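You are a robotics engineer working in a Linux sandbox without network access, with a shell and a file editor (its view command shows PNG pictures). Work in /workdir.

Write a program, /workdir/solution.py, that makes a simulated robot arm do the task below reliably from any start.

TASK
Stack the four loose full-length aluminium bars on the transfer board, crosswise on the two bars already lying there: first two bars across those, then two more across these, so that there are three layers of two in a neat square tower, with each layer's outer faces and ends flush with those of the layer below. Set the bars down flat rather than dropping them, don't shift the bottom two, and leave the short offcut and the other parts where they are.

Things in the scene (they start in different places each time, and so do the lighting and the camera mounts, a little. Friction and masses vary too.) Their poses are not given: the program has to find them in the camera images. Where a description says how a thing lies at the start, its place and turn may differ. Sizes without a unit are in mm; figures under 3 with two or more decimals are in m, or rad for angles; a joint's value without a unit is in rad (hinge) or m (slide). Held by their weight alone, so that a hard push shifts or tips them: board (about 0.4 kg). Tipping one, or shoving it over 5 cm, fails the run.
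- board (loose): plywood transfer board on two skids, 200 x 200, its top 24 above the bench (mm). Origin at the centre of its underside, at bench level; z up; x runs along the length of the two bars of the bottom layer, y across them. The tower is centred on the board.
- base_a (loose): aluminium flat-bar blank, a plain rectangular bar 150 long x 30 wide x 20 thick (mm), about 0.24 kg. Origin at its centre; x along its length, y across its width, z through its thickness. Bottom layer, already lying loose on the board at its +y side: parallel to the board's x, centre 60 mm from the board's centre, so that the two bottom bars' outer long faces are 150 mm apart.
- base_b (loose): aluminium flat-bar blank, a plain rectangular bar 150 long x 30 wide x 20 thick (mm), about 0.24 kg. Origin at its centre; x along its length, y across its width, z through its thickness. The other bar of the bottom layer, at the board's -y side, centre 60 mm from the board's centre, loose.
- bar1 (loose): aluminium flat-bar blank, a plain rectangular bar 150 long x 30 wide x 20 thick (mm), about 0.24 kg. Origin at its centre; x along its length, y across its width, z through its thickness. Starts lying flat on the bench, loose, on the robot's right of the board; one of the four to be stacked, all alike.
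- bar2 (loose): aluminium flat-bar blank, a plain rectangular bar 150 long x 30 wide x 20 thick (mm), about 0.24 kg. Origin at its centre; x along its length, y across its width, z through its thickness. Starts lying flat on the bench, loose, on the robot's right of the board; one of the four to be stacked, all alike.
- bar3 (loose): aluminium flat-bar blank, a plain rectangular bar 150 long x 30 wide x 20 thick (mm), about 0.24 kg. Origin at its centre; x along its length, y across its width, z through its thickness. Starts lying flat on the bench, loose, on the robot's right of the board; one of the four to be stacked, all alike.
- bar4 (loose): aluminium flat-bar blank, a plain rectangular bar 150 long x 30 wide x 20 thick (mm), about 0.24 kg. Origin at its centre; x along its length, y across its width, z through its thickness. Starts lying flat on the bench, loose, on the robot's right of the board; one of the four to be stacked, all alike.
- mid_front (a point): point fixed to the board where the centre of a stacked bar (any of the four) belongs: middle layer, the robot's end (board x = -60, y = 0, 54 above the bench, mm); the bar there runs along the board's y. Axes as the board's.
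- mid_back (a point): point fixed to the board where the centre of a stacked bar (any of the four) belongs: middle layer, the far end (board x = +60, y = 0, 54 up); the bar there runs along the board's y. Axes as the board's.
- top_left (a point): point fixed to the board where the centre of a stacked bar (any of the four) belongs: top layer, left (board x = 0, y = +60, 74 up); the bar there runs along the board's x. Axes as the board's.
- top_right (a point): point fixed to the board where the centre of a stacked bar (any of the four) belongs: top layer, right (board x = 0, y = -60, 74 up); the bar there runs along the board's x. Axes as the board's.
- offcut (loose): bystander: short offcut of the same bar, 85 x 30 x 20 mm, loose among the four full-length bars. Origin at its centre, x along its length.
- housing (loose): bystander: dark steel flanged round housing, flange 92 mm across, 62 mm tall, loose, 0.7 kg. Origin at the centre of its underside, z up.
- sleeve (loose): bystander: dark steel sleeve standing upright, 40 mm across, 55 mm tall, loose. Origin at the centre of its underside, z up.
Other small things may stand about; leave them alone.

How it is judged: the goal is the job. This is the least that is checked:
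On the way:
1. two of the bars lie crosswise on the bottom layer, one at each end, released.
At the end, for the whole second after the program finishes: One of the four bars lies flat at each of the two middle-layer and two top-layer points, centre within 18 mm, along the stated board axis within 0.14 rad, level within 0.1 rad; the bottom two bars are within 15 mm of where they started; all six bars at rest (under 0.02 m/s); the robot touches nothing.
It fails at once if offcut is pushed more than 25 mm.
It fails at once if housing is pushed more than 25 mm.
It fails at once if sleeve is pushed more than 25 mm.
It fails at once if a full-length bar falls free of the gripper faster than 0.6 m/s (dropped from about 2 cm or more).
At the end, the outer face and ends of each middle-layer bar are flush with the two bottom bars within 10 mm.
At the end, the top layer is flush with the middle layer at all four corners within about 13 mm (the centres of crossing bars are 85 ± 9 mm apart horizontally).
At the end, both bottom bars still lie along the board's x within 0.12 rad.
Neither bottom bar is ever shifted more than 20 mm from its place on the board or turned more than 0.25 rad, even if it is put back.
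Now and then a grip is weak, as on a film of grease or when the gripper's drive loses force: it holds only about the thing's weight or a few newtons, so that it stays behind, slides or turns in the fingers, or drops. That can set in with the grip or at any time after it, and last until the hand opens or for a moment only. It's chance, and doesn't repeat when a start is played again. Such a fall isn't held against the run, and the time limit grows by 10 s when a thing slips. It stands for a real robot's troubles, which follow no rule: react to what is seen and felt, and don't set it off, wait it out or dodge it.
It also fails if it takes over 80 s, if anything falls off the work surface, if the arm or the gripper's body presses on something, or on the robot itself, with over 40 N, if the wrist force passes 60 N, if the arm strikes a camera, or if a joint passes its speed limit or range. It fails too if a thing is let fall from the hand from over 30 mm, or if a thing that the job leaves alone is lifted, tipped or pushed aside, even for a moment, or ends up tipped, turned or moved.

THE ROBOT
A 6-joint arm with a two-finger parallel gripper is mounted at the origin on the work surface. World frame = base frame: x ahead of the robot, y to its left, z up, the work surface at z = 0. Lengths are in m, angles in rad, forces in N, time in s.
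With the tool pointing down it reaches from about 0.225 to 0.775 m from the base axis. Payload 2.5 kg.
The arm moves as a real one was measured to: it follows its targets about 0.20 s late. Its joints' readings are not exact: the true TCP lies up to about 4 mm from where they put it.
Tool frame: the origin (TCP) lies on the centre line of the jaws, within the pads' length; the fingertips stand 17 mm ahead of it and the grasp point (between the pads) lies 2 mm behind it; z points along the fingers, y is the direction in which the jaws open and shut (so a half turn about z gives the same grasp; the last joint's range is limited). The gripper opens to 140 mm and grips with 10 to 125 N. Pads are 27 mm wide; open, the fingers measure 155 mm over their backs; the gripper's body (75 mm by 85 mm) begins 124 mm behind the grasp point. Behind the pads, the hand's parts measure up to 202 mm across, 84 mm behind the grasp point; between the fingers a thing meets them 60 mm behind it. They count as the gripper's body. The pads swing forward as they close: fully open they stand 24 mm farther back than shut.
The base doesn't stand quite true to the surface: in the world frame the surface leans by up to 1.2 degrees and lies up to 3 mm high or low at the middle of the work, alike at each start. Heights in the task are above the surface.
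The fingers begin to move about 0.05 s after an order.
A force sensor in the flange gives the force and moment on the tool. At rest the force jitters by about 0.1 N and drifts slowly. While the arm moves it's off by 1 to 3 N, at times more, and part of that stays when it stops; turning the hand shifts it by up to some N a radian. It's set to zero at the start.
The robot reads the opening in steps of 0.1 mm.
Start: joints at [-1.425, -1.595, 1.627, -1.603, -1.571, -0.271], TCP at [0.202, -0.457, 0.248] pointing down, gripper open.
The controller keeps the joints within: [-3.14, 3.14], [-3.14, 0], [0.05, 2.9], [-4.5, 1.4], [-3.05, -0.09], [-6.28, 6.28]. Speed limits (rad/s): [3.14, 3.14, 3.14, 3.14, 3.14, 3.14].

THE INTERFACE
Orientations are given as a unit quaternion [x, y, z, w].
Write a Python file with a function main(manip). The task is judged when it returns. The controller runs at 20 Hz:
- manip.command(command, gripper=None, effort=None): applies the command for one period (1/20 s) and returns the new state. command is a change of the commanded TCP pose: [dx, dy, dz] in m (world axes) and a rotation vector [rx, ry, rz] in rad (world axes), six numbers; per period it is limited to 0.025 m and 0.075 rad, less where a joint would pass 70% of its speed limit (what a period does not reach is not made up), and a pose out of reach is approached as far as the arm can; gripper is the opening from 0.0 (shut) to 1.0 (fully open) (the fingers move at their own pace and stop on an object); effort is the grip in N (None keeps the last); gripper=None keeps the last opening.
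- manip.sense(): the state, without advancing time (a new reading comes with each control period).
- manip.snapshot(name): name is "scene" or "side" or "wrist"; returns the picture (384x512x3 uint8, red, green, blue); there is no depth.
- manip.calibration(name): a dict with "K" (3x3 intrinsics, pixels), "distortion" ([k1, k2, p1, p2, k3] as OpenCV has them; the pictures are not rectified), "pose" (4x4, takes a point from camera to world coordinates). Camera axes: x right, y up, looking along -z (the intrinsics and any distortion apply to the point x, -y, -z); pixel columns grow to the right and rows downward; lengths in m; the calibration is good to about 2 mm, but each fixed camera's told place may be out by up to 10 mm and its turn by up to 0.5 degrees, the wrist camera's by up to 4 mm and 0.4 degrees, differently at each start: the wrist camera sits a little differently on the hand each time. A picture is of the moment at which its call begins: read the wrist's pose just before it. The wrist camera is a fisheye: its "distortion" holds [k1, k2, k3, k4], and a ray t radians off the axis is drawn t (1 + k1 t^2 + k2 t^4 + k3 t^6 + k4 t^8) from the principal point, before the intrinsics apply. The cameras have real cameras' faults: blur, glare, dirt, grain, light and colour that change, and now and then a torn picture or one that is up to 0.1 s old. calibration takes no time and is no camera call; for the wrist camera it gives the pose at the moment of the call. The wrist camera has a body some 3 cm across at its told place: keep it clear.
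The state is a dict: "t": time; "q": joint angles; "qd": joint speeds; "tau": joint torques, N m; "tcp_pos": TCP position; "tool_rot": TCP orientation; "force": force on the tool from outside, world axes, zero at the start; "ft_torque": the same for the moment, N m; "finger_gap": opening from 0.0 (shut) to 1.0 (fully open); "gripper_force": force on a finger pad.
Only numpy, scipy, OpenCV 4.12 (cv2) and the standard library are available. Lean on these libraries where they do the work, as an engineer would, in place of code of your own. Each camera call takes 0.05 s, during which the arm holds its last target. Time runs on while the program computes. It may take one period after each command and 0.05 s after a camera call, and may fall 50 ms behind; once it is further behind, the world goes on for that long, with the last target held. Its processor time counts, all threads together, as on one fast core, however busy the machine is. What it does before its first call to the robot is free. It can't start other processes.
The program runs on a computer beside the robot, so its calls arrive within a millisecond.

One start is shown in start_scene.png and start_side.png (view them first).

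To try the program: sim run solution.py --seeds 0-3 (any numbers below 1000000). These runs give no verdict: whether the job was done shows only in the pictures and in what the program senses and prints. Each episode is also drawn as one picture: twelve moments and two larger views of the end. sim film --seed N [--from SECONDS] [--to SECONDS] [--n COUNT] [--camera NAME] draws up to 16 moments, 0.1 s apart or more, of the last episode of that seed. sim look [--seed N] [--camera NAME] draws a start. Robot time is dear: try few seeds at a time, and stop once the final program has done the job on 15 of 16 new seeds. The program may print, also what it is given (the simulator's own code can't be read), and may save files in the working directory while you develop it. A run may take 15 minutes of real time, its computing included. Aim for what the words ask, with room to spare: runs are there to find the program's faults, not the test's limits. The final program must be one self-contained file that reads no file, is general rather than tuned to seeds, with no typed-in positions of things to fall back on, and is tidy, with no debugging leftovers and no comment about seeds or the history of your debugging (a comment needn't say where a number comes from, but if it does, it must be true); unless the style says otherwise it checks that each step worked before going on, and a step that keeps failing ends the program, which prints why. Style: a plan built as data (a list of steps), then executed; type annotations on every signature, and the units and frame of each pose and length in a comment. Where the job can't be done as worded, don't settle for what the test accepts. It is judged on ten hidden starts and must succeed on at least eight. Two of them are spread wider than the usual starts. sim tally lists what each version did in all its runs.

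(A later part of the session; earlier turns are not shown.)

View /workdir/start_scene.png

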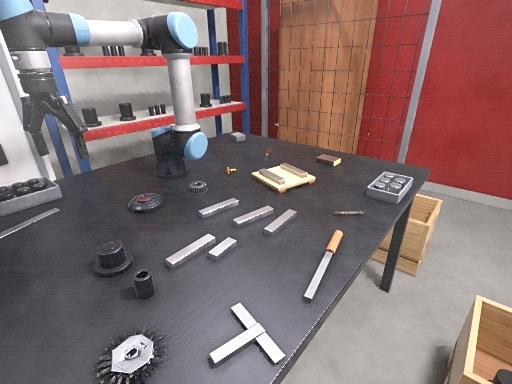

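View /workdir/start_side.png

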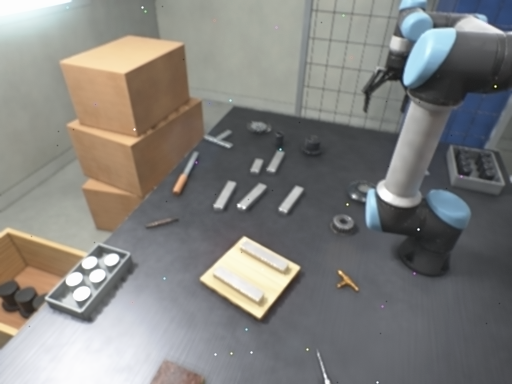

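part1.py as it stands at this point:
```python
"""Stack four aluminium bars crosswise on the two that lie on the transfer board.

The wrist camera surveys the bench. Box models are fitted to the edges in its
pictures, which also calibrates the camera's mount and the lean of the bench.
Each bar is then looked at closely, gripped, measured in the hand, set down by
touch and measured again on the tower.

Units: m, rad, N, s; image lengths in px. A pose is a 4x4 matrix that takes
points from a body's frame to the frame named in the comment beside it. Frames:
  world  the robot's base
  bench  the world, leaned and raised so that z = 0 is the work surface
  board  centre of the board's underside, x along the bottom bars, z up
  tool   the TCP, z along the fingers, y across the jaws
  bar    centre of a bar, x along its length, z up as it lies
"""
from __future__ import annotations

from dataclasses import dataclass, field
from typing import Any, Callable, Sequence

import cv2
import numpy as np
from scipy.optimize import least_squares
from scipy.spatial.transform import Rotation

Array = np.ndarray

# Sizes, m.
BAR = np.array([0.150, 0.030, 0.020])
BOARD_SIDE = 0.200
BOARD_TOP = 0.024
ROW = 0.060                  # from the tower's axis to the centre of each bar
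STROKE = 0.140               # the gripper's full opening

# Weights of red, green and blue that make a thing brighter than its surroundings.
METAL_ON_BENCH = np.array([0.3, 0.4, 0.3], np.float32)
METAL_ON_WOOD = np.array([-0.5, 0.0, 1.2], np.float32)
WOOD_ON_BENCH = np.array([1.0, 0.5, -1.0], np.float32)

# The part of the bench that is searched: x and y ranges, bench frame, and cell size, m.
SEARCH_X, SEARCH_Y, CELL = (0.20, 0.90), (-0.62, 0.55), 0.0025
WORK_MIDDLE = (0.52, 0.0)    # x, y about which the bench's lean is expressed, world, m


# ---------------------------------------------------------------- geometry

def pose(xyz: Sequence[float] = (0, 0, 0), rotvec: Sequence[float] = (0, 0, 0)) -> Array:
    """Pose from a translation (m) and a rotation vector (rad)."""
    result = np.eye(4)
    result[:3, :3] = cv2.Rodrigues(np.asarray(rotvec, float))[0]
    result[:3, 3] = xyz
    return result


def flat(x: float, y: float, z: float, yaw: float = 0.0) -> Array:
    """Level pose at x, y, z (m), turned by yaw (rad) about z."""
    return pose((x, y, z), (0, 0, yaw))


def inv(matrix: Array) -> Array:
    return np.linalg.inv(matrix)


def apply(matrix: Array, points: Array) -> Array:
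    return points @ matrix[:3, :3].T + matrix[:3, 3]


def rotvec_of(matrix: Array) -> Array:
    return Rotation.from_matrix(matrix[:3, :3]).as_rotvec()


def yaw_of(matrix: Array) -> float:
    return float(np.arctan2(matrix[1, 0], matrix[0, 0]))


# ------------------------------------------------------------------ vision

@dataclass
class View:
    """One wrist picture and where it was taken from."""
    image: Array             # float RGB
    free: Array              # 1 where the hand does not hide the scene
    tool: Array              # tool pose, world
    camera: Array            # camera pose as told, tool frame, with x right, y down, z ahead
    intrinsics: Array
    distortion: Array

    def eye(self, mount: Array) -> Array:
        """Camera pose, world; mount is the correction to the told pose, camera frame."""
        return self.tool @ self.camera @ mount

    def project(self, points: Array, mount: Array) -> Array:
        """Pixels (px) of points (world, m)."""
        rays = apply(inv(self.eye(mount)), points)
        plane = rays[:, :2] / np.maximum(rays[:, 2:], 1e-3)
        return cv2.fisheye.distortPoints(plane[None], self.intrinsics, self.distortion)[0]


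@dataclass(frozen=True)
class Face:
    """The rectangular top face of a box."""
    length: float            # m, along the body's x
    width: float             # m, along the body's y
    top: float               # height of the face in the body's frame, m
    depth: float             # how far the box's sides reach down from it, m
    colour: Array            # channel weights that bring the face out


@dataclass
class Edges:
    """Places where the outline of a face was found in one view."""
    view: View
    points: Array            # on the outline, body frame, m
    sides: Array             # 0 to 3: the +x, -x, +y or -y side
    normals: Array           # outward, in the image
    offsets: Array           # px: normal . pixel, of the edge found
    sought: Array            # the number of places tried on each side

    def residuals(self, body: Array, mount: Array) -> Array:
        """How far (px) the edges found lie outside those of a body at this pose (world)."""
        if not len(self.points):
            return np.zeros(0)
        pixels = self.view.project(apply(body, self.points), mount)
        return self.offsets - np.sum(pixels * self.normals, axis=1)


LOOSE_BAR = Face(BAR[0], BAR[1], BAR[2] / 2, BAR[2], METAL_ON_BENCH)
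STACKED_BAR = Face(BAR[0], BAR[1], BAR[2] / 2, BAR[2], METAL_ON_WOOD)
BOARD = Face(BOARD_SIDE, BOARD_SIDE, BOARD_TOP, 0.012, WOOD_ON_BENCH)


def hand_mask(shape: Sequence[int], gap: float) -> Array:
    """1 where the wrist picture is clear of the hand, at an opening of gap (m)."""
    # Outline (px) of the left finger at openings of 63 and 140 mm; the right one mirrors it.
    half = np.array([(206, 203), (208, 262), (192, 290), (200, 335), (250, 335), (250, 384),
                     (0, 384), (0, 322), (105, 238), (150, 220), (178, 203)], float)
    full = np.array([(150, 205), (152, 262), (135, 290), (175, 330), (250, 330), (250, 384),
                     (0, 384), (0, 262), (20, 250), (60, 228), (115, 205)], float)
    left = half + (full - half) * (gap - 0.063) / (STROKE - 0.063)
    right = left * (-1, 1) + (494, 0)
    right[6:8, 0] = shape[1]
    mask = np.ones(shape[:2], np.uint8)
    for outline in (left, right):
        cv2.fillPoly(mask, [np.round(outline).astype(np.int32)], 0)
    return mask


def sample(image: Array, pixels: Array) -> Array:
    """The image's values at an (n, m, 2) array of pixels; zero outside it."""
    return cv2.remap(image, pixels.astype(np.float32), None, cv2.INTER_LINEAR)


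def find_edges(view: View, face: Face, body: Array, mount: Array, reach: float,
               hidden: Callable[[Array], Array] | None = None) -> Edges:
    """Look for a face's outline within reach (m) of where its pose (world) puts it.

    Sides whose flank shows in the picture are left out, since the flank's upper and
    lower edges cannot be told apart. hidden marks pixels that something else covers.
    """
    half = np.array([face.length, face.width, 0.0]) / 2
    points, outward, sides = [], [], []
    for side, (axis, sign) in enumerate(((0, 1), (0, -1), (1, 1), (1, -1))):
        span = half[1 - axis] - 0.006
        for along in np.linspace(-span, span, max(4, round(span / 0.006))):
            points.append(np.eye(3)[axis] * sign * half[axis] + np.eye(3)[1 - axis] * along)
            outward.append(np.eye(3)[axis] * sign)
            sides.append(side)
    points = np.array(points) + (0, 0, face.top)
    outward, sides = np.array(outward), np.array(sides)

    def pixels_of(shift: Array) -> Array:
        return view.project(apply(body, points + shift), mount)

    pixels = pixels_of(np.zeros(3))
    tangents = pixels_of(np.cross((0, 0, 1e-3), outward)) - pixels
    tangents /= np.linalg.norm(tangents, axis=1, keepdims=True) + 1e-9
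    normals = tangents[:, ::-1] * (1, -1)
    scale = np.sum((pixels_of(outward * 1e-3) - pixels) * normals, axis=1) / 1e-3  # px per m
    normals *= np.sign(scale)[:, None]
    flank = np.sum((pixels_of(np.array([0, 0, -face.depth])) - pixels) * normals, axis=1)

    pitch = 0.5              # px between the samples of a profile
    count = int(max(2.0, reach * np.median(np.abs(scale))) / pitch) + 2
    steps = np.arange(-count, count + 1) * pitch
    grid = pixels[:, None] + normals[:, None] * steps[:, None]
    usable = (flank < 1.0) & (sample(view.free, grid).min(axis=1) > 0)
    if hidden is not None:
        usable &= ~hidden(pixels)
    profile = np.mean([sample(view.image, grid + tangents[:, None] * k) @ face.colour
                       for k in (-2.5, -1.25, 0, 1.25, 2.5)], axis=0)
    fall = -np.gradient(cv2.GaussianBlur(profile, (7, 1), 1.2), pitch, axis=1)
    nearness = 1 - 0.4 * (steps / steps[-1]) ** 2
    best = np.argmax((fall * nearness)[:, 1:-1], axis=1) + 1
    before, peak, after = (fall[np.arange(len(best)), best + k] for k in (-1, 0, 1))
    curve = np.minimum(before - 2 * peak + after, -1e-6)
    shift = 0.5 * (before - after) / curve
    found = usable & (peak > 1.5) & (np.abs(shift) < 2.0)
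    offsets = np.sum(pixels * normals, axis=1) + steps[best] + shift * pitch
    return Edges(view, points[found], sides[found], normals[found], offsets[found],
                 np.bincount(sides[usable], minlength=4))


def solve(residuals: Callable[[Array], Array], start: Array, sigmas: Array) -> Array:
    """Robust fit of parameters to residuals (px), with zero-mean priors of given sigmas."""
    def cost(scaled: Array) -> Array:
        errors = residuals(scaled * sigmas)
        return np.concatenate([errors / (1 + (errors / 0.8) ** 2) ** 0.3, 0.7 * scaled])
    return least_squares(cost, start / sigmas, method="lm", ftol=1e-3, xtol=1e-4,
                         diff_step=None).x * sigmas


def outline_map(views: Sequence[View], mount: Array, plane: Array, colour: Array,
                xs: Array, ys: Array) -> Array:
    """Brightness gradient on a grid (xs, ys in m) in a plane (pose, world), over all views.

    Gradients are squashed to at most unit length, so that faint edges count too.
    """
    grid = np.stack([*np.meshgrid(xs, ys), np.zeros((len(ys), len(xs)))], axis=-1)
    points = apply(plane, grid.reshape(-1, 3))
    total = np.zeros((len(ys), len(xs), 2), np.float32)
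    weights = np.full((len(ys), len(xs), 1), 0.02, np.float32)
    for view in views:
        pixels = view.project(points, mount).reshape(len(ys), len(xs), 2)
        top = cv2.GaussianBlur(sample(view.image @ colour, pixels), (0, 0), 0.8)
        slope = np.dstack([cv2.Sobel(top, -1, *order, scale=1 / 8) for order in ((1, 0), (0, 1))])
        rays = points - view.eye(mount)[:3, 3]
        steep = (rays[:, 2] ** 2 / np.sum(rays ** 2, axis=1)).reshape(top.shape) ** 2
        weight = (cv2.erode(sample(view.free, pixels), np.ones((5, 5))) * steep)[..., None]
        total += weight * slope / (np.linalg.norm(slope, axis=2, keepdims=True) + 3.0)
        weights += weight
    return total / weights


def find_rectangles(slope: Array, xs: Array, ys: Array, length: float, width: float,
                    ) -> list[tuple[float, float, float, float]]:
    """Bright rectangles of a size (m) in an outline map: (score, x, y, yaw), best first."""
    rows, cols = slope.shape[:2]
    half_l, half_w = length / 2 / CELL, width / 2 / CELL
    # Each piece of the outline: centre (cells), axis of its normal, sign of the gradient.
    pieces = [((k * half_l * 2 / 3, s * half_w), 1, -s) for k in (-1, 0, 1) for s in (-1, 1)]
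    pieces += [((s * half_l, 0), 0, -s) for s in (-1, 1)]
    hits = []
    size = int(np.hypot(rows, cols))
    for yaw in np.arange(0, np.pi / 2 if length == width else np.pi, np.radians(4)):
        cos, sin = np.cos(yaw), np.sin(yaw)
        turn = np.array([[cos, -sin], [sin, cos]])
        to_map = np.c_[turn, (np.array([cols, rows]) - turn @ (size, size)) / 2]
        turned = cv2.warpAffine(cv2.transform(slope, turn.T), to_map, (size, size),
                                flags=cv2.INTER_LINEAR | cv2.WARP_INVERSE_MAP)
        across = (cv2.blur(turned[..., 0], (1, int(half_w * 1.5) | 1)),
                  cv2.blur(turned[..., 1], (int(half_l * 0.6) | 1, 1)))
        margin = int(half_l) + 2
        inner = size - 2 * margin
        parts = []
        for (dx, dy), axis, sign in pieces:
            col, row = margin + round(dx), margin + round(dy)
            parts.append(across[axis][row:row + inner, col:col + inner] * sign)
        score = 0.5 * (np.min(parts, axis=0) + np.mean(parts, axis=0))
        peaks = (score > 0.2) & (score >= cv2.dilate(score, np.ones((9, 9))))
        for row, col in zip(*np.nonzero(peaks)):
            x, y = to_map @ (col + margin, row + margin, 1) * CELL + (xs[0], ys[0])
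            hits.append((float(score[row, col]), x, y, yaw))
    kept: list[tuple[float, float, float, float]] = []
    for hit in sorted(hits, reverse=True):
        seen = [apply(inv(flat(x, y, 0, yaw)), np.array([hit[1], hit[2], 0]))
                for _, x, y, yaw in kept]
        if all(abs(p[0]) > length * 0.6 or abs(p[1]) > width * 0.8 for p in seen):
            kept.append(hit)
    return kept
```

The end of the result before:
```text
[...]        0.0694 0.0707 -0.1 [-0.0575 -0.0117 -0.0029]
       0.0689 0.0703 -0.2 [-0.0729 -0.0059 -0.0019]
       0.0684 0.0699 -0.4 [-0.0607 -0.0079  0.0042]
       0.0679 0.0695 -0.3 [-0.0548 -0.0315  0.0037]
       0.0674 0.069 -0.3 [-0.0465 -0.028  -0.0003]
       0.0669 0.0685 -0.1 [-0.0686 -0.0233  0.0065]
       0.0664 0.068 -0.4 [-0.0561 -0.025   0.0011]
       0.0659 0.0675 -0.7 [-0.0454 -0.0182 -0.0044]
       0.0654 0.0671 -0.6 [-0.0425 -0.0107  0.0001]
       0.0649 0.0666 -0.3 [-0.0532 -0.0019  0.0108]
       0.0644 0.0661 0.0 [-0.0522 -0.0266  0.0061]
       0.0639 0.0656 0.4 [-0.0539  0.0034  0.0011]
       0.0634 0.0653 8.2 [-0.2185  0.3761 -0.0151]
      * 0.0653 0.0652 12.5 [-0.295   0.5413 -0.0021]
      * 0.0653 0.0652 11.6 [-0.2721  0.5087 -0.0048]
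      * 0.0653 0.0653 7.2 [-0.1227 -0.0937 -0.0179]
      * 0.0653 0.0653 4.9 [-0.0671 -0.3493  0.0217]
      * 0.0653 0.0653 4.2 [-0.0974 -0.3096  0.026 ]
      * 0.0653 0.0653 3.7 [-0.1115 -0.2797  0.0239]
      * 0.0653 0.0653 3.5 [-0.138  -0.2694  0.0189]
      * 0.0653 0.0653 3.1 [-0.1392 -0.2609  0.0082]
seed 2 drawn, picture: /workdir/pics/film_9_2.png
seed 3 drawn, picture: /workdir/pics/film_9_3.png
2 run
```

```bash
cd /workdir; python3 -c "
import cv2,numpy as np,pickle,glob,os
rows=[]
for f in sorted(glob.glob('data/b_*')):
    rec,log=pickle.load(open(f,'rb'))
    rows+= [np.hstack([rec[k][3] for k in (4,5,6)]),np.hstack([rec[k][3] for k in (7,8,9)])]
cv2.imwrite('m.png',(np.vstack(rows)[...,::-1]*1.4).astype('u1'))
"
```

View /workdir/m.png

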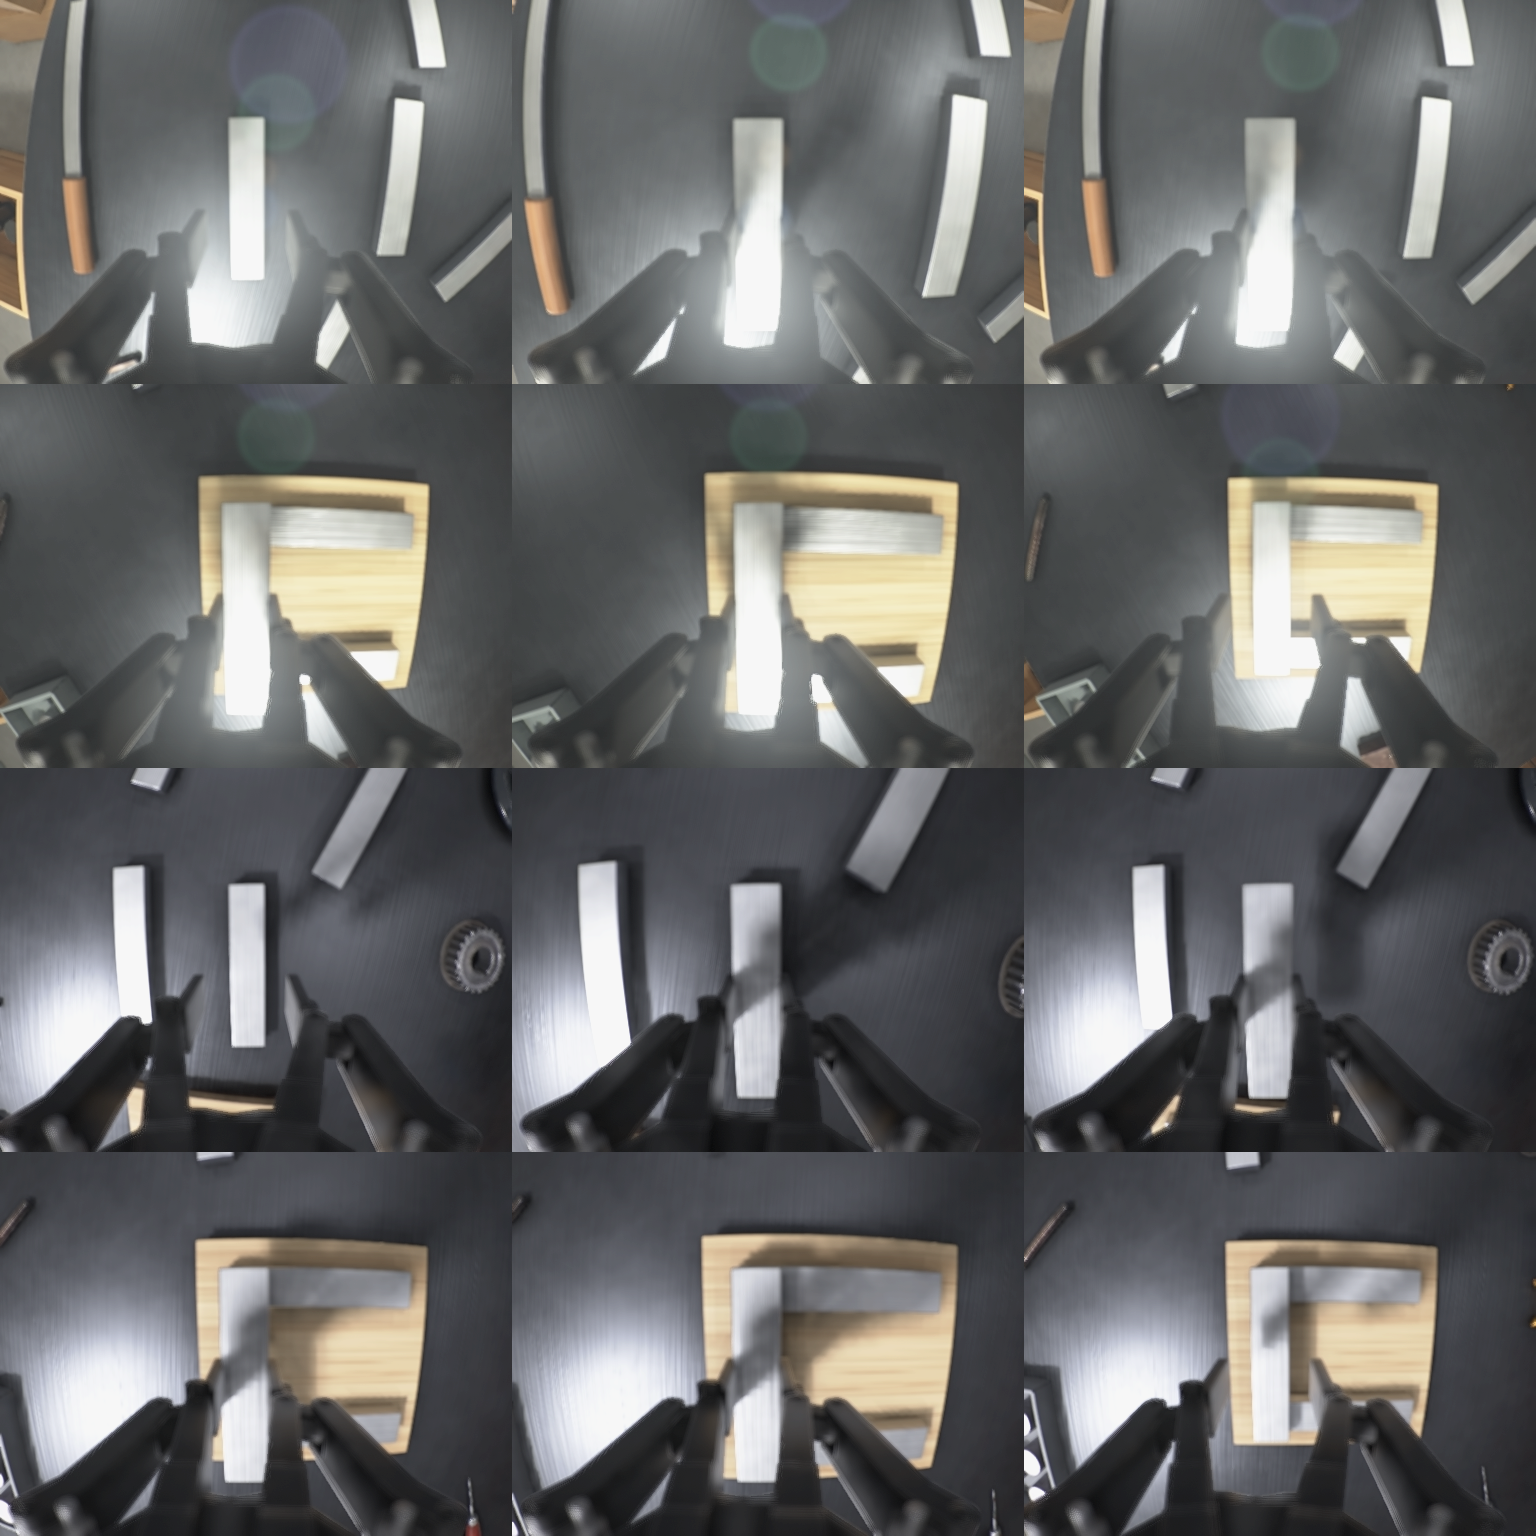

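```bash
cd /workdir; python3 - <<'E'
s=open('part1.py').read()
s=s.replace('''    half = np.array([(206, 203), (208, 262), (192, 290), (200, 335), (250, 335), (250, 384),''','''    half = np.array([(206, 203), (208, 262), (192, 290), (200, 341), (250, 341), (250, 384),''')
s=s.replace('''reach: float,
               hidden: Callable[[Array], Array] | None = None) -> Edges:''','''reach: float) -> Edges:''')
s=s.replace('''lower edges cannot be told apart. hidden marks pixels that something else covers.''','''lower edges cannot be told apart.''')
s=s.replace('''    usable = (flank < 1.0) & (sample(view.free, grid).min(axis=1) > 0)
    if hidden is not None:
        usable &= ~hidden(pixels)
''','''    free = sample(view.free, grid)
    usable = (flank < 1.0) & (free[:, count - 3:count + 4].min(axis=1) > 0)
''')
s=s.replace("fall = -np.gradient(cv2.GaussianBlur(profile, (7, 1), 1.2), pitch, axis=1)","fall = -np.gradient(cv2.GaussianBlur(profile, (7, 1), 1.2), pitch, axis=1) * free")
s=s.replace('''    return least_squares(cost, start / sigmas, method="lm", ftol=1e-3, xtol=1e-4,
                         diff_step=None).x * sigmas
''','''    return least_squares(cost, start / sigmas, method="lm", ftol=1e-3, xtol=1e-4).x * sigmas


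@dataclass
class Fit:
    """A body's pose as fitted to pictures."""
    body: Array              # pose, world
    support: Array           # for each side, the share of its outline that was found
    overall: float           # the same for the whole outline

    def sure(self, share: float = 0.55) -> bool:
        """Whether enough was found to fix the pose both lengthwise and across."""
        return min(self.overall, self.support[:2].max(), self.support[2:].max()) >= share


def fit_body(views: Sequence[View], face: Face, guess: Array, mount: Array,
             sigmas: Sequence[float], reaches: Sequence[float] = (0.008, 0.003)) -> Fit:
    """Refine a guessed pose (world), looking for edges within each of reaches (m) in turn.

    sigmas say how far the guess may be out: x, y, z (m) and three turns (rad), body frame.
    """
    def placed(params: Array) -> Array:
        return guess @ pose(params[:3], params[3:6])

    def errors(params: Array) -> Array:
        body = placed(params)
        return np.concatenate([e.residuals(body, mount) for e in edges]) - BLOOM - params[6]

    params = np.zeros(7)
    for reach in reaches:
        edges = [find_edges(view, face, placed(params), mount, reach) for view in views]
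        params = solve(errors, params, np.array([*sigmas, BLOOM]))
    edges = [find_edges(view, face, placed(params), mount, 0.005) for view in views]
    sides = np.concatenate([e.sides for e in edges])
    agreed = np.bincount(sides[np.abs(errors(params)) < 1.2], minlength=4)
    sought = np.sum([e.sought for e in edges], axis=0)
    return Fit(placed(params), agreed / np.maximum(sought, 3), agreed.sum() / max(sought.sum(), 10))


def calibrate(views: Sequence[View], bodies: Sequence[tuple[Face, Array]],
              ) -> tuple[Array, Array, list[Array]]:
    """Fit the camera's mount, the bench and bodies lying on it (poses, bench frame) together.

    Returns the mount's correction, the bench's pose and the bodies' poses (both world).
    """
    def unpack(params: Array) -> tuple[Array, Array, list[Array]]:
        bench = (pose((*WORK_MIDDLE, params[6]), (*params[7:9], 0))
                 @ inv(flat(*WORK_MIDDLE, 0)))
        return (pose(params[:3], params[3:6]), bench,
                [bench @ guess @ flat(x, y, 0, yaw)
                 for (_, guess), (x, y, yaw) in zip(bodies, params[11:].reshape(-1, 3))])

    def errors(params: Array) -> Array:
        mount, _, poses = unpack(params)
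        return np.concatenate([e.residuals(poses[k], mount) - BLOOM
                               - params[9 if bodies[k][0] is BOARD else 10]
                               for k, e in edges if len(e.points)])

    # Mount (m, rad), bench height (m) and lean (rad), bloom (px), then each body (m, m, rad).
    sigmas = np.array([0.0025] * 3 + [0.004] * 3 + [0.003, 0.015, 0.015] + [BLOOM] * 2
                      + [0.02, 0.02, 0.1] * len(bodies))
    params = np.zeros(len(sigmas))
    for reach in (0.009, 0.004):
        mount, _, poses = unpack(params)
        edges = [(k, find_edges(view, face, poses[k], mount, reach))
                 for view in views for k, (face, _) in enumerate(bodies)]
        params = solve(errors, params, sigmas)
    return unpack(params)
''')
s=s.replace('''STROKE = 0.140               # the gripper's full opening
''','''OFFCUT = np.array([0.085, 0.030, 0.020])
STROKE = 0.140               # the gripper's full opening
FINGERTIP = 0.017            # ahead of the TCP
BLOOM = 0.5                  # px by which blur tends to widen a bright thing on each side
''')
open('part1.py','w').write(s)
E
cat > part2.py <<'E'


# ------------------------------------------------------------------- robot

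RATE = 20                    # control periods per second
SPEED, TURN_SPEED, ACCELERATION = 0.45, 1.4, 2.0     # m/s, rad/s, m/s^2
TOUCH_SPEED = 0.009          # m/s
TOUCH_FORCE, KNOCK_FORCE = 6.0, 10.0                 # N, upward on the tool
CARRY_EFFORT, SEAT_EFFORT = 45.0, 15.0               # N; gripped lightly, a bar swivels flat
DOWN = pose(rotvec=(np.pi, 0, 0))                    # the tool, pointing down on a level frame


class StepFailed(Exception):
    """A step of the plan did not have the effect it should."""


def between(start: Array, goal: Array, share: float, bow: Array) -> Array:
    """The pose a share of the way from start to goal, on a path bowed by bow (world, m)."""
    result = pose(rotvec=rotvec_of(goal @ inv(start)) * share) @ start
    result[:3, 3] = (start[:3, 3] + (goal[:3, 3] - start[:3, 3]) * share
                     + 4 * share * (1 - share) * bow)
    return result


class Robot:
    """The arm, the gripper and the wrist camera. Poses are the tool's, in the world."""

    def __init__(self, manip: Any) -> None:
        self.manip = manip
        self.state = manip.sense()
        self.target = self.tool()
        self.least_gap = -np.inf     # m; closing past it means that the bar has left the hand

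    def tool(self) -> Array:
        return pose(self.state["tcp_pos"], Rotation.from_quat(self.state["tool_rot"]).as_rotvec())

    def gap(self) -> float:
        """The opening, m."""
        return self.state["finger_gap"] * STROKE

    def step(self, target: Array, opening: float | None = None,
             effort: float | None = None) -> None:
        """Command a pose, and an opening (m) and effort (N) if given, for one period."""
        change = np.r_[target[:3, 3] - self.target[:3, 3], rotvec_of(target @ inv(self.target))]
        self.state = self.manip.command(
            change, gripper=None if opening is None else opening / STROKE, effort=effort)
        self.target = target
        if self.gap() < self.least_gap:
            self.least_gap = -np.inf
            raise StepFailed("the bar slipped out of the fingers")

    def stop(self) -> None:
        """Take back the part of the motion that the lagging arm has not yet made."""
        back = self.tool()[:3, 3] - self.target[:3, 3]
        self.step(pose(back * min(1.0, 0.024 / (np.linalg.norm(back) + 1e-9))) @ self.target)

    def settle(self, check: Callable[[], None] = lambda: None) -> None:
        """Wait until the arm is still."""
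        for period in range(RATE):
            self.step(self.target)
            check()
            if period >= 2 and np.abs(self.state["qd"]).max() < 0.012:
                return

    def glide(self, goal: Array, speed: float = SPEED, bow: Sequence[float] = (0, 0, 0),
              check: Callable[[], None] = lambda: None) -> None:
        """Command a smooth path to goal at up to speed (m/s), without waiting for the arm."""
        start, bow = self.target, np.asarray(bow, float)
        length = np.linalg.norm(goal[:3, 3] - start[:3, 3]) + 1.5 * np.linalg.norm(bow)
        angle = np.linalg.norm(rotvec_of(goal @ inv(start)))
        duration = max(1.5 * length / speed, 1.5 * angle / TURN_SPEED,
                       np.sqrt(6 * max(length, 0.15 * angle) / ACCELERATION))
        for u in np.linspace(0, 1, int(duration * RATE) + 2)[1:]:
            self.step(between(start, goal, u * u * (3 - 2 * u), bow))
            check()

    def move(self, goal: Array, bow: Sequence[float] = (0, 0, 0)) -> None:
        """Go to goal through free space and stop there."""
        for _ in range(2):
            self.glide(goal, bow=bow)
            self.settle()
            miss = inv(goal) @ self.tool()
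            if np.linalg.norm(miss[:3, 3]) < 0.002 and np.linalg.norm(rotvec_of(miss)) < 0.01:
                return
            self.target, bow = self.tool(), (0, 0, 0)
        raise StepFailed("the arm cannot reach its goal")

    def descend(self, goal: Array, speed: float) -> None:
        """Go down to goal at up to speed (m/s); fail on meeting anything."""
        resting = self.state["force"][2]

        def check() -> None:
            if self.state["force"][2] - resting > KNOCK_FORCE:
                self.stop()
                raise StepFailed("met something on the way down")
        self.glide(goal, speed, check=check)
        self.settle(check)

    def touch_down(self, travel: float) -> bool:
        """Creep down by up to travel (m); tell whether the hand met firm support."""
        resting = self.state["force"][2]
        for _ in range(int(travel / TOUCH_SPEED * RATE) + 4):
            self.step(flat(0, 0, -TOUCH_SPEED / RATE) @ self.target)
            if self.state["force"][2] - resting > TOUCH_FORCE:
                self.stop()
                return True
        return False

    def fingers(self, opening: float, effort: float | None = None) -> None:
        """Send the fingers to an opening (m) and wait until they stop."""
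        self.least_gap = -np.inf
        for period in range(RATE):
            before = self.gap()
            self.step(self.target, opening, effort)
            if period >= 2 and abs(self.gap() - before) < 0.0005:
                return

    def look(self) -> View:
        self.state = self.manip.sense()
        told = self.manip.calibration("wrist")
        image = self.manip.snapshot("wrist").astype(np.float32)
        camera = inv(self.tool()) @ np.asarray(told["pose"]) @ np.diag([1.0, -1, -1, 1])
        return View(image, hand_mask(image.shape, self.gap()), self.tool(), camera,
                    np.asarray(told["K"], float), np.asarray(told["distortion"], float))


# --------------------------------------------------------------------- job

# Heights of the TCP above the bench, m.
SURVEY_HEIGHT, SEARCH_HEIGHT, TRAVEL_HEIGHT = 0.28, 0.17, 0.118
TALLEST_BYSTANDER = 0.062    # m
CLEARANCE = 0.012            # m kept under a carried bar
OPENING = 0.048              # m, for going round a bar
BITE = 0.016                 # m by which the fingertips reach below a bar's top
REACH = (0.30, 0.77)         # m from the base axis, for the TCP
FLUSH, SQUARE = 0.004, 0.04  # m and rad by which a stacked bar may miss its slot
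TRIES = 4                    # failures of one step that end the program

# Where the survey's pictures are taken: x, y (m) and yaw (rad) of the tool, world.
SURVEY = ((0.53, -0.30, -1.57), (0.53, -0.07, -1.57), (0.53, 0.16, -1.57), (0.50, 0.24, 0.0))
SECOND_SURVEY = ((0.40, 0.26, 0.0), (0.60, 0.00, 0.0), (0.40, -0.10, 0.0), (0.54, -0.33, -0.5))

# How far a guessed pose may be out: x, y, z (m), then turns about x, y, z (rad), body frame.
LYING = (0.01, 0.01, 0.0015, 0.003, 0.003, 0.1)
GRIPPED = (0.004, 0.003, 0.0005, 0.002, 0.003, 0.02)
SLIPPED = (0.015, 0.001, 0.006, 0.005, 0.15, 0.01)
FALLEN = (0.02, 0.02, 0.015, 0.15, 0.25, 0.2)


@dataclass(frozen=True)
class Slot:
    """A bar's place in the tower."""
    name: str
    place: Array             # pose of the bar, board frame


def layer_height(layer: int) -> float:
    """Height (m) of the bars' centres in a layer, counted from 0, above the bench."""
    return BOARD_TOP + (layer + 0.5) * BAR[2]


BOTTOM = tuple(flat(0, side * ROW, layer_height(0)) for side in (1, -1))     # board frame
SLOTS = (Slot("mid_back", flat(ROW, 0, layer_height(1), np.pi / 2)),
         Slot("mid_front", flat(-ROW, 0, layer_height(1), np.pi / 2)),
         Slot("top_left", flat(0, ROW, layer_height(2))),
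         Slot("top_right", flat(0, -ROW, layer_height(2))))


def facing(bar: Array, yaw: float) -> Array:
    """Of a bar's two like poses, end for end, the one that points nearer to yaw (rad)."""
    return bar if np.cos(yaw_of(bar) - yaw) >= 0 else bar @ flat(0, 0, 0, np.pi)


def offset(bar: Array, place: Array) -> Array:
    """Where a bar lies relative to a place (poses in one frame), whichever end is which."""
    return facing(inv(place) @ bar, 0.0)


def box_distance(points: Array, box: Array, size: Array) -> Array:
    """Distance (m) of points from a box with a pose in the same frame; negative inside."""
    beyond = np.abs(apply(inv(box), points)) - size / 2
    return np.linalg.norm(np.maximum(beyond, 0), axis=1) + np.minimum(beyond.max(axis=1), 0)


def ends_of(bar: Array, count: int = 2) -> Array:
    """Points (m) spread from end to end of a bar, in the frame of its pose."""
    return apply(bar, np.linspace(-0.5, 0.5, count)[:, None] * (BAR[0], 0, 0))


@dataclass
class Job:
    """What is known of the scene, and the steps that change it. Poses are in the world."""
    robot: Robot
    views: list[View] = field(default_factory=list)          # of the survey
    mount: Array = field(default_factory=pose)               # camera frame
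    bench: Array = field(default_factory=pose)
    board: Array = field(default_factory=pose)
    bottom: list[Array] = field(default_factory=list)        # bottom bars, board frame
    stacked: list[Array] = field(default_factory=list)       # finished bars, board frame
    loose: list[Array] = field(default_factory=list)         # bars waiting on the bench
    offcut: list[Array] = field(default_factory=list)        # empty if it was not seen
    bar: Array | None = None                                 # the bar being worked on
    home: Array = field(default_factory=pose)                # where that bar first lay
    held: Array | None = None                                # that bar, tool frame, if gripped
    play: float = 0.0                                        # m; doubt about its height there

    # ---- helpers

    def over(self, x: float, y: float, height: float, yaw: float) -> Array:
        """Tool pose pointing down at x, y, height (bench frame, m), drawn within reach."""
        radius = np.hypot(x, y)
        scale = np.clip(radius, *REACH) / radius
        return self.bench @ flat(x * scale, y * scale, height, yaw) @ DOWN

    def height(self, body: Array) -> float:
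        """Height (m) of a pose above the bench."""
        return float((inv(self.bench) @ body)[2, 3])

    def face_at(self, bar: Array) -> Face:
        near_board = np.linalg.norm(bar[:2, 3] - self.board[:2, 3]) < 0.16
        return STACKED_BAR if near_board else LOOSE_BAR

    def other_bars(self) -> list[Array]:
        return self.loose + [self.board @ bar for bar in self.bottom + self.stacked]

    def slot_pose(self, slot: Slot) -> Array:
        """Where a slot's bar belongs, given how the two bottom bars lie."""
        shift = np.mean([bar[:2, 3] for bar in self.bottom], axis=0)
        turn = np.mean([yaw_of(bar) for bar in self.bottom])
        return self.board @ flat(*shift, 0, turn) @ slot.place

    def rise(self) -> None:
        """Bring the tool straight up to travelling height, if it is below that."""
        lack = TRAVEL_HEIGHT - self.height(self.robot.target)
        if lack > 0.001:
            self.robot.glide(flat(0, 0, lack) @ self.robot.target)

    def measure_board(self, views: Sequence[View]) -> None:
        fit = fit_body(views, BOARD, self.board, self.mount, (0.003, 0.003, 0.001, 0.001, 0.001, 0.02),
                       (0.006, 0.003))
        if fit.sure(0.45):
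            self.board = fit.body

    def fit_bottom(self, views: Sequence[View], board: Array) -> list[Fit]:
        return [fit_body(views, STACKED_BAR, board @ bar, self.mount,
                         (0.002, 0.002, 0.0005, 0.001, 0.001, 0.02), (0.006, 0.003))
                for bar in self.bottom]

    def measure_bottom(self, views: Sequence[View]) -> None:
        self.bottom = [inv(self.board) @ fit.body if fit.sure() else bar
                       for bar, fit in zip(self.bottom, self.fit_bottom(views, self.board))]

    def grip_on(self, bar: Array) -> tuple[Array, float]:
        """A tool pose (bar frame) and opening (m) at which the fingers clear all else."""
        boxes = [(other, BAR) for other in self.other_bars()]
        boxes += [(other, OFFCUT) for other in self.offcut]
        boxes += [(self.board, np.array([BOARD_SIDE, BOARD_SIDE, 2 * BOARD_TOP])),
                  (self.bench @ flat(0, 0, -2), np.full(3, 4.0))]
        options = []
        for along in (0, 0.012, -0.012, 0.024, -0.024, 0.036, -0.036):
            for bite in (BITE, 0.010):
                for opening in (OPENING, 0.036):
                    grip = flat(along, 0, BAR[2] / 2 - bite + FINGERTIP) @ DOWN
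                    tips = np.array([(x, side * (opening / 2 + y), FINGERTIP - z)
                                     for x in (-0.014, 0, 0.014) for side in (-1, 1)
                                     for y in (0, 0.010) for z in (0, 0.015, 0.030)])
                    room = min(box_distance(apply(bar @ grip, tips), *box).min() for box in boxes)
                    if room > 0.003:
                        return grip, opening
                    options.append((room, grip, opening))
        room, grip, opening = max(options, key=lambda option: option[0])
        if room < -0.003:
            raise StepFailed("there is no room for the fingers beside the bar")
        return grip, opening

    def detour(self, start: Array, goal: Array) -> Array:
        """The bow (world, m) that least carries the held bar over things it could fall on."""
        line = goal[:3, 3] - start[:3, 3]
        aside = np.cross(line, (0, 0, 1)) / (np.linalg.norm(line) + 1e-6)
        things = ([(box, OFFCUT, 3.0) for box in self.offcut]
                  + [(box, BAR, 1.0) for box in self.loose])

        def risk(width: float) -> float:
            path = [between(start, goal, u, aside * width) for u in np.linspace(0, 1, 15)]
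            if not all(REACH[0] < np.hypot(*tool[:2, 3]) < REACH[1] for tool in path[3:-3]):
                return np.inf if width else 1e3
            points = np.vstack([ends_of(tool @ self.held, 5) for tool in path])
            return abs(width) + sum(
                weight * np.maximum(0.04 - box_distance(points, box, size + (0, 0, 1)), 0).sum()
                for box, size, weight in things)
        return aside * min(np.linspace(-0.12, 0.12, 9).round(3), key=risk)

    def search(self) -> None:
        """Find the bar, which is no longer where it was thought to be, and how it lies."""
        x, y = (inv(self.bench) @ self.bar)[:2, 3]
        yaw = yaw_of(self.robot.target)
        views = []
        for ahead, aside in ((-0.09, 0.07), (-0.09, -0.07), (0.01, 0.0)):
            spot = apply(flat(x, y, 0, yaw), np.array([ahead, aside, 0]))
            self.robot.move(self.over(*spot[:2], SEARCH_HEIGHT, yaw))
            views.append(self.robot.look())
        face = self.face_at(self.bar)
        heights = [0.02]
        if np.linalg.norm(self.bar[:2, 3] - self.board[:2, 3]) < 0.26:
            self.measure_board(views)
            heights += [0.035, 0.05, 0.065, 0.085]
        xs, ys = (np.arange(centre - 0.21, centre + 0.21, CELL) for centre in (x, y))

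        def is_new(bar: Array) -> bool:
            gaps = [offset(bar, other) for other in self.other_bars()]
            return all(abs(gap[1, 3]) > 0.012 or abs(gap[0, 3]) > 0.06 or abs(yaw_of(gap)) > 0.2
                       or gap[2, 3] > 0.030 for gap in gaps)

        guesses = []
        for top in heights:
            slope = outline_map(views, self.mount, self.bench @ flat(0, 0, top), face.colour, xs, ys)
            hits = [(score, self.bench @ flat(hit_x, hit_y, top - BAR[2] / 2, hit_yaw))
                    for score, hit_x, hit_y, hit_yaw in find_rectangles(slope, xs, ys, *BAR[:2])]
            guesses += [hit for hit in hits if is_new(hit[1])][:3]
        guesses.sort(key=lambda guess: -guess[0])
        fits = [fit_body(views, self.face_at(guess), guess, self.mount, FALLEN,
                         (0.012, 0.007, 0.003)) for _, guess in guesses[:8]]
        fits = [fit for fit in fits if fit.sure(0.5) and is_new(fit.body)]
        if not fits:
            raise StepFailed("the bar is not to be seen")
        self.bar = max(fits, key=lambda fit: fit.overall + fit.support[:2].mean()).body
        self.measure_bottom(views)

    def close_look(self) -> bool:
        """Hover over the bar and measure it; tell whether it was there."""
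        self.bar = facing(self.bar, yaw_of(self.robot.target) / 2 - np.pi / 4)
        standoff = max(0.07, TRAVEL_HEIGHT - self.height(self.bar))
        self.robot.move(self.bar @ flat(0, 0, standoff) @ DOWN)
        for _ in range(2):
            fit = fit_body([self.robot.look()], self.face_at(self.bar), self.bar, self.mount, LYING)
            if fit.sure():
                self.bar = fit.body
                return True
        return False

    def measure_held(self, view: View) -> None:
        """Update the bar's pose in the hand, allowing for its having slid or turned."""
        guess = view.tool @ self.held
        face = self.face_at(guess)
        fit = fit_body([view], face, guess, self.mount, GRIPPED, (0.005, 0.003))
        if not fit.sure() or fit.support[:2].min() < 0.5:
            slipped = fit_body([view], face, guess, self.mount, SLIPPED, (0.014, 0.007, 0.003))
            if slipped.sure() and slipped.support.sum() > fit.support.sum() + 0.4:
                fit, self.play = slipped, 0.005
        if fit.sure(0.4):
            self.held = inv(view.tool) @ fit.body
        else:
            self.play = 0.010

    def put_down(self, place: Array) -> None:
        """Lower the held bar until it rests at place, and let go."""
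        goal = place @ inv(self.held)
        self.robot.step(self.robot.target, effort=SEAT_EFFORT)
        self.robot.descend(flat(0, 0, 0.0025 + self.play) @ goal, 0.06)
        if not self.robot.touch_down(0.007 + 2 * self.play):
            raise StepFailed("the bar found no support")
        self.bar, self.held = self.robot.tool() @ self.held, None
        self.robot.fingers(OPENING)

    # ---- steps

    def survey(self) -> None:
        """Find the board and the loose bars; calibrate the camera and the bench."""
        for x, y, yaw in SECOND_SURVEY if self.views else SURVEY:
            self.robot.move(self.over(x, y, SURVEY_HEIGHT, yaw))
            self.views.append(self.robot.look())
        xs, ys = np.arange(*SEARCH_X, CELL), np.arange(*SEARCH_Y, CELL)
        slope = outline_map(self.views, self.mount, flat(0, 0, BOARD_TOP), BOARD.colour, xs, ys)
        boards = find_rectangles(slope, xs, ys, BOARD_SIDE, BOARD_SIDE)
        if not boards:
            raise StepFailed("the board is not to be seen")
        _, x, y, yaw = boards[0]
        board = flat(x, y, 0, (yaw + np.pi / 4) % (np.pi / 2) - np.pi / 4)
        self.robot.move(self.over(*apply(board, np.array([-0.05, 0, 0]))[:2], SEARCH_HEIGHT,
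                                  yaw_of(board)))
        self.views.append(self.robot.look())

        slope = outline_map(self.views, self.mount, flat(0, 0, BAR[2]), LOOSE_BAR.colour, xs, ys)

        def lying(size: Array) -> list[Array]:
            return [flat(x, y, size[2] / 2, yaw)
                    for score, x, y, yaw in find_rectangles(slope, xs, ys, *size[:2])
                    if score > 0.45 and np.hypot(x, y) < REACH[1] + 0.05
                    and np.abs(apply(inv(board), np.array([x, y, 0]))).max() > BOARD_SIDE / 2]
        bars, offcut = lying(BAR)[:len(SLOTS)], lying(OFFCUT)[:1]
        if len(bars) < len(SLOTS):
            raise StepFailed(f"only {len(bars)} loose bars are to be seen")
        mount, bench, (board, *bars) = calibrate(
            self.views, [(BOARD, board)] + [(LOOSE_BAR, bar) for bar in bars])
        if not all(fit_body(self.views, face, body, mount, LYING, ()).sure()
                   for face, body in [(BOARD, board)] + [(LOOSE_BAR, bar) for bar in bars]):
            raise StepFailed("what was found does not fit the pictures")
        self.mount, self.bench, self.loose = mount, bench, bars
        self.offcut = [bench @ body for body in offcut]

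        # The board is square: only the bottom bars show which way its x runs.
        self.bottom = list(BOTTOM)
        self.board = max(
            (board, facing(board @ flat(0, 0, 0, np.pi / 2), 0.0)),
            key=lambda turned: sum(fit.overall for fit in self.fit_bottom(self.views[-3:], turned)))
        self.measure_bottom(self.views[-3:])

    def locate(self) -> None:
        """Take the waiting bar nearest the board, unless one is in work, and measure it."""
        if self.bar is None:
            self.loose.sort(key=lambda bar: np.linalg.norm(bar[:2, 3] - self.board[:2, 3]))
            self.bar = self.home = self.loose.pop(0)
        if not self.close_look():
            self.search()
            if not self.close_look():
                raise StepFailed("the bar does not look as it should from close up")

    def grasp(self) -> None:
        grip, opening = self.grip_on(self.bar)
        self.robot.step(self.robot.target, opening)
        self.robot.glide(self.bar @ flat(0, 0, 0.03) @ grip)
        self.robot.descend(self.bar @ grip, 0.08)
        self.robot.fingers(0.0, CARRY_EFFORT)
        if abs(self.robot.gap() - BAR[1]) > 0.006:
            raise StepFailed(f"the fingers closed to {self.robot.gap() * 1000:.0f} mm")
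        self.robot.least_gap = self.robot.gap() - 0.007
        self.held, self.play = inv(grip), 0.0
        self.measure_held(self.robot.look())

    def carry(self, slot: Slot) -> None:
        """Lift the bar and bring it over its slot."""
        tops = [self.height(self.board @ bar) + BAR[2] / 2 for bar in self.stacked]
        level = max([TALLEST_BYSTANDER, *tops]) + CLEARANCE + BAR[2] / 2
        lowest = apply(inv(self.bench), ends_of(self.bar))[:, 2].min()
        self.robot.glide(flat(0, 0, max(level - lowest, CLEARANCE)) @ self.robot.target)
        place = facing(self.slot_pose(slot), yaw_of(self.robot.target) / 2 - np.pi / 8)
        goal = place @ flat(0, 0, level - self.height(place)) @ inv(self.held)
        self.robot.move(goal, self.detour(self.robot.target, goal))

    def set_down(self, slot: Slot) -> None:
        """Line the bar up with the tower, both seen in one picture, and put it there."""
        view = self.robot.look()
        self.measure_held(view)
        self.measure_board([view])
        place = facing(self.slot_pose(slot), yaw_of(self.robot.target))
        self.robot.glide(place @ flat(0, 0, min(self.height(view.tool @ self.held)
                                                - self.height(place), 0.03)) @ inv(self.held))
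        self.put_down(place)

    def inspect(self, slot: Slot) -> None:
        """Withdraw the hand and make sure that the bar lies in its slot."""
        self.robot.move(self.bar @ flat(0, 0, 0.08) @ DOWN)
        view = self.robot.look()
        self.measure_board([view])
        fit = fit_body([view], STACKED_BAR, self.bar, self.mount, LYING)
        # Glare can hide one bar against another; then the place where it was felt to rest counts.
        if fit.sure():
            self.bar = fit.body
        miss = offset(self.bar, self.slot_pose(slot))
        report = (f"{miss[0, 3] * 1000:+.1f} mm along, {miss[1, 3] * 1000:+.1f} mm across, "
                  f"{miss[2, 3] * 1000:+.1f} mm up, {yaw_of(miss):+.3f} rad")
        if np.abs(miss[:3, 3]).max() > FLUSH or np.linalg.norm(rotvec_of(miss)) > SQUARE:
            raise StepFailed(f"the bar is out of place: {report}")
        print(f"{slot.name} {'seen' if fit.sure() else 'felt'} in place: {report}")
        self.stacked.append(inv(self.board) @ self.bar)
        self.bar = None

    def recover(self) -> None:
        """After a failure, end with the hand empty, open and at travelling height."""
        if self.held is not None and self.robot.gap() > BAR[2] / 2 and self.robot.least_gap > 0:
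            try:
                self.robot.step(self.robot.target, effort=CARRY_EFFORT)
                self.rise()
                place = facing(self.home, yaw_of(self.robot.target))
                self.robot.move(place @ flat(0, 0, TRAVEL_HEIGHT) @ inv(self.held))
                self.play = 0.010
                self.put_down(place)
            except StepFailed as failure:
                print(f"laying the bar aside: {failure}")
        if self.held is not None:
            fallen = inv(self.bench) @ self.robot.tool() @ self.held
            self.bar = self.bench @ flat(*fallen[:2, 3], BAR[2] / 2, yaw_of(fallen))
            self.held = None
        self.robot.fingers(OPENING)
        self.rise()


# -------------------------------------------------------------------- plan

@dataclass(frozen=True)
class Step:
    """One line of the plan: an action that raises StepFailed unless it has worked."""
    name: str
    action: Callable[..., None]      # a method of Job
    arguments: tuple[Slot, ...]
    retry: int                       # index of the step to go back to on failure


def build_plan() -> list[Step]:
    plan = [Step("survey the bench", Job.survey, (), 0)]
    for slot in SLOTS:
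        first = len(plan)
        plan += [Step(f"locate a bar for {slot.name}", Job.locate, (), first),
                 Step(f"grasp the bar for {slot.name}", Job.grasp, (), first),
                 Step(f"carry the bar to {slot.name}", Job.carry, (slot,), first),
                 Step(f"set the bar down at {slot.name}", Job.set_down, (slot,), first),
                 Step(f"inspect {slot.name}", Job.inspect, (slot,), first)]
    return plan


def main(manip: Any) -> None:
    plan = build_plan()
    failures = [0] * len(plan)
    job = Job(Robot(manip))
    index = 0
    while index < len(plan):
        step = plan[index]
        try:
            step.action(job, *step.arguments)
            index += 1
        except StepFailed as failure:
            print(f"{job.robot.state['t']:.1f} s, {step.name}: {failure}")
            job.recover()
            failures[index] += 1
            if failures[index] >= TRIES:
                print(f"Giving up: '{step.name}' failed {TRIES} times.")
                return
            index = step.retry
    print(f"The tower is finished at {job.robot.state['t']:.1f} s.")
E
cat > devhook.py <<'E'


# ---- development hook
import pickle, traceback
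np.set_printoptions(precision=2,suppress=True,linewidth=200)
_main=main; _fit=fit_body; _look=Robot.look
REC=[];NOW=[None]
def fit_body(views,face,guess,mount,sigmas,reaches=(0.008,0.003)):
    f=_fit(views,face,guess,mount,sigmas,reaches)
    import sys
    d=inv(guess)@f.body
    REC.append(('fit',sys._getframe(1).f_code.co_name,NOW[0].sense()['t'],[v._id for v in views],face.__dict__,guess,mount,sigmas,f.body,f.support,f.overall))
    return f
def look(self):
    v=_look(self);v._id=len(REC);d=dict(v.__dict__);d['image']=v.image.astype('u1');REC.append(('view',self.state['t'],d));return v
Robot.look=look
class M:
    def __init__(s,m): s.m=m;s.log=[];s.held=0;s.grips=0;s.force=0
    def __getattr__(s,k): return getattr(s.m,k)
    def command(s,c,gripper=None,effort=None):
        r=s.m.command(c,gripper=gripper,effort=effort);s.log.append(r);return r
def main(m):
    w=M(m);NOW[0]=w
    try: _main(w)
    except Exception: traceback.print_exc(file=__import__('sys').stdout)
    k=int(abs(m.calibration('scene')['pose'][0][3])*1e5);print('id',k)
    pickle.dump((REC,w.log),open('data/r_%d.pkl'%k,'wb'))
E
cat > show.py <<'E'
import sys,pickle
from solution import *
np.set_printoptions(precision=2,suppress=True,linewidth=200)
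REC,log=pickle.load(open(f'data/r_{sys.argv[1]}.pkl','rb'))
t0,t1=(float(sys.argv[2]),float(sys.argv[3])) if len(sys.argv)>2 else (0,999)
ims={}
for i,r in enumerate(REC):
    if r[0]=='view' and t0<=r[1]<=t1:
        ims[i]=np.clip(r[2]['image']*1.35,0,255).astype('u1');cv2.putText(ims[i],'%.1f'%r[1],(5,20),0,.7,(255,255,0),2)
    if r[0]=='fit' and t0<=r[2]<=t1:
        _,who,t,vs,face,g,mount,sig,b,sup,ov=r;d=inv(g)@b
        print('%5.1f %-14s'%(t,who),'B' if face['length']>.19 else 'b',d[:3,3]*1e3,np.degrees(rotvec_of(d)),sup,round(ov,2),b[:3,3]*1e3)
        for k in vs:
            if k in ims:
                v=View(**{a:x for a,x in REC[k][2].items() if a!='_id'});l,w=face['length']/2,face['width']/2
                c=np.array([(l,w),(-l,w),(-l,-w),(l,-w),(l,w)]);P=np.vstack([np.linspace(c[j],c[j+1],12) for j in range(4)])
                px=v.project(apply(b,np.c_[P,np.full(len(P),face['top'])]),mount)
                for q in px:
                    if np.abs(q).max()<2000: cv2.circle(ims[k],tuple(np.round(q).astype(int)),1,(0,255,0) if Fit(b,sup,ov).sure() else (255,0,0),-1)
L=list(ims.values())[:16]
while len(L)%4:L.append(L[0]*0)
cv2.imwrite('m.png',np.vstack([np.hstack(L[i:i+4]) for i in range(0,len(L),4)])[...,::-1])
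E
cat part1.py part2.py > solution.py; cat solution.py devhook.py > dev.py; sim run dev.py --seeds 0-1 | cut -c1-200
```

```text
seed 0: ran (58.12 s, 2.07 s of it while the program computed)
  peaks (forces smoothed over 0.04 s; joint_speed as a share of its limit): {'wrist_N': 11.62, 'joint_speed': 0.5}
  printed:
    8.1 s, survey the bench: what was found does not fit the pictures
    mid_back seen in place: +0.1 mm along, -0.3 mm across, +1.3 mm up, +0.001 rad
    mid_front seen in place: +0.3 mm along, -0.5 mm across, -0.1 mm up, +0.003 rad
    top_left felt in place: +0.1 mm along, +0.3 mm across, -1.4 mm up, +0.001 rad
    48.4 s, carry the bar to top_right: the bar slipped out of the fingers
    top_right seen in place: +0.2 mm along, -0.1 mm across, -1.8 mm up, -0.003 rad
    The tower is finished at 56.8 s.
    id 110374
seed 1: ran (48.41 s, 1.06 s of it while the program computed)
  peaks (forces smoothed over 0.04 s; joint_speed as a share of its limit): {'wrist_N': 13.78, 'joint_speed': 0.61}
  printed:
    mid_back seen in place: -0.6 mm along, -0.4 mm across, +0.5 mm up, +0.005 rad
    mid_front seen in place: +0.2 mm along, -0.1 mm across, +0.8 mm up, +0.002 rad
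    top_left seen in place: -0.1 mm along, -0.5 mm across, +1.1 mm up, -0.002 rad
    top_right seen in place: +0.3 mm along, -2.3 mm across, -0.7 mm up, +0.007 rad
    The tower is finished at 47.1 s.
    id 110796
seed 0 drawn, picture: /workdir/pics/film_11_0.png
seed 1 drawn, picture: /workdir/pics/film_11_1.png
2 run
```

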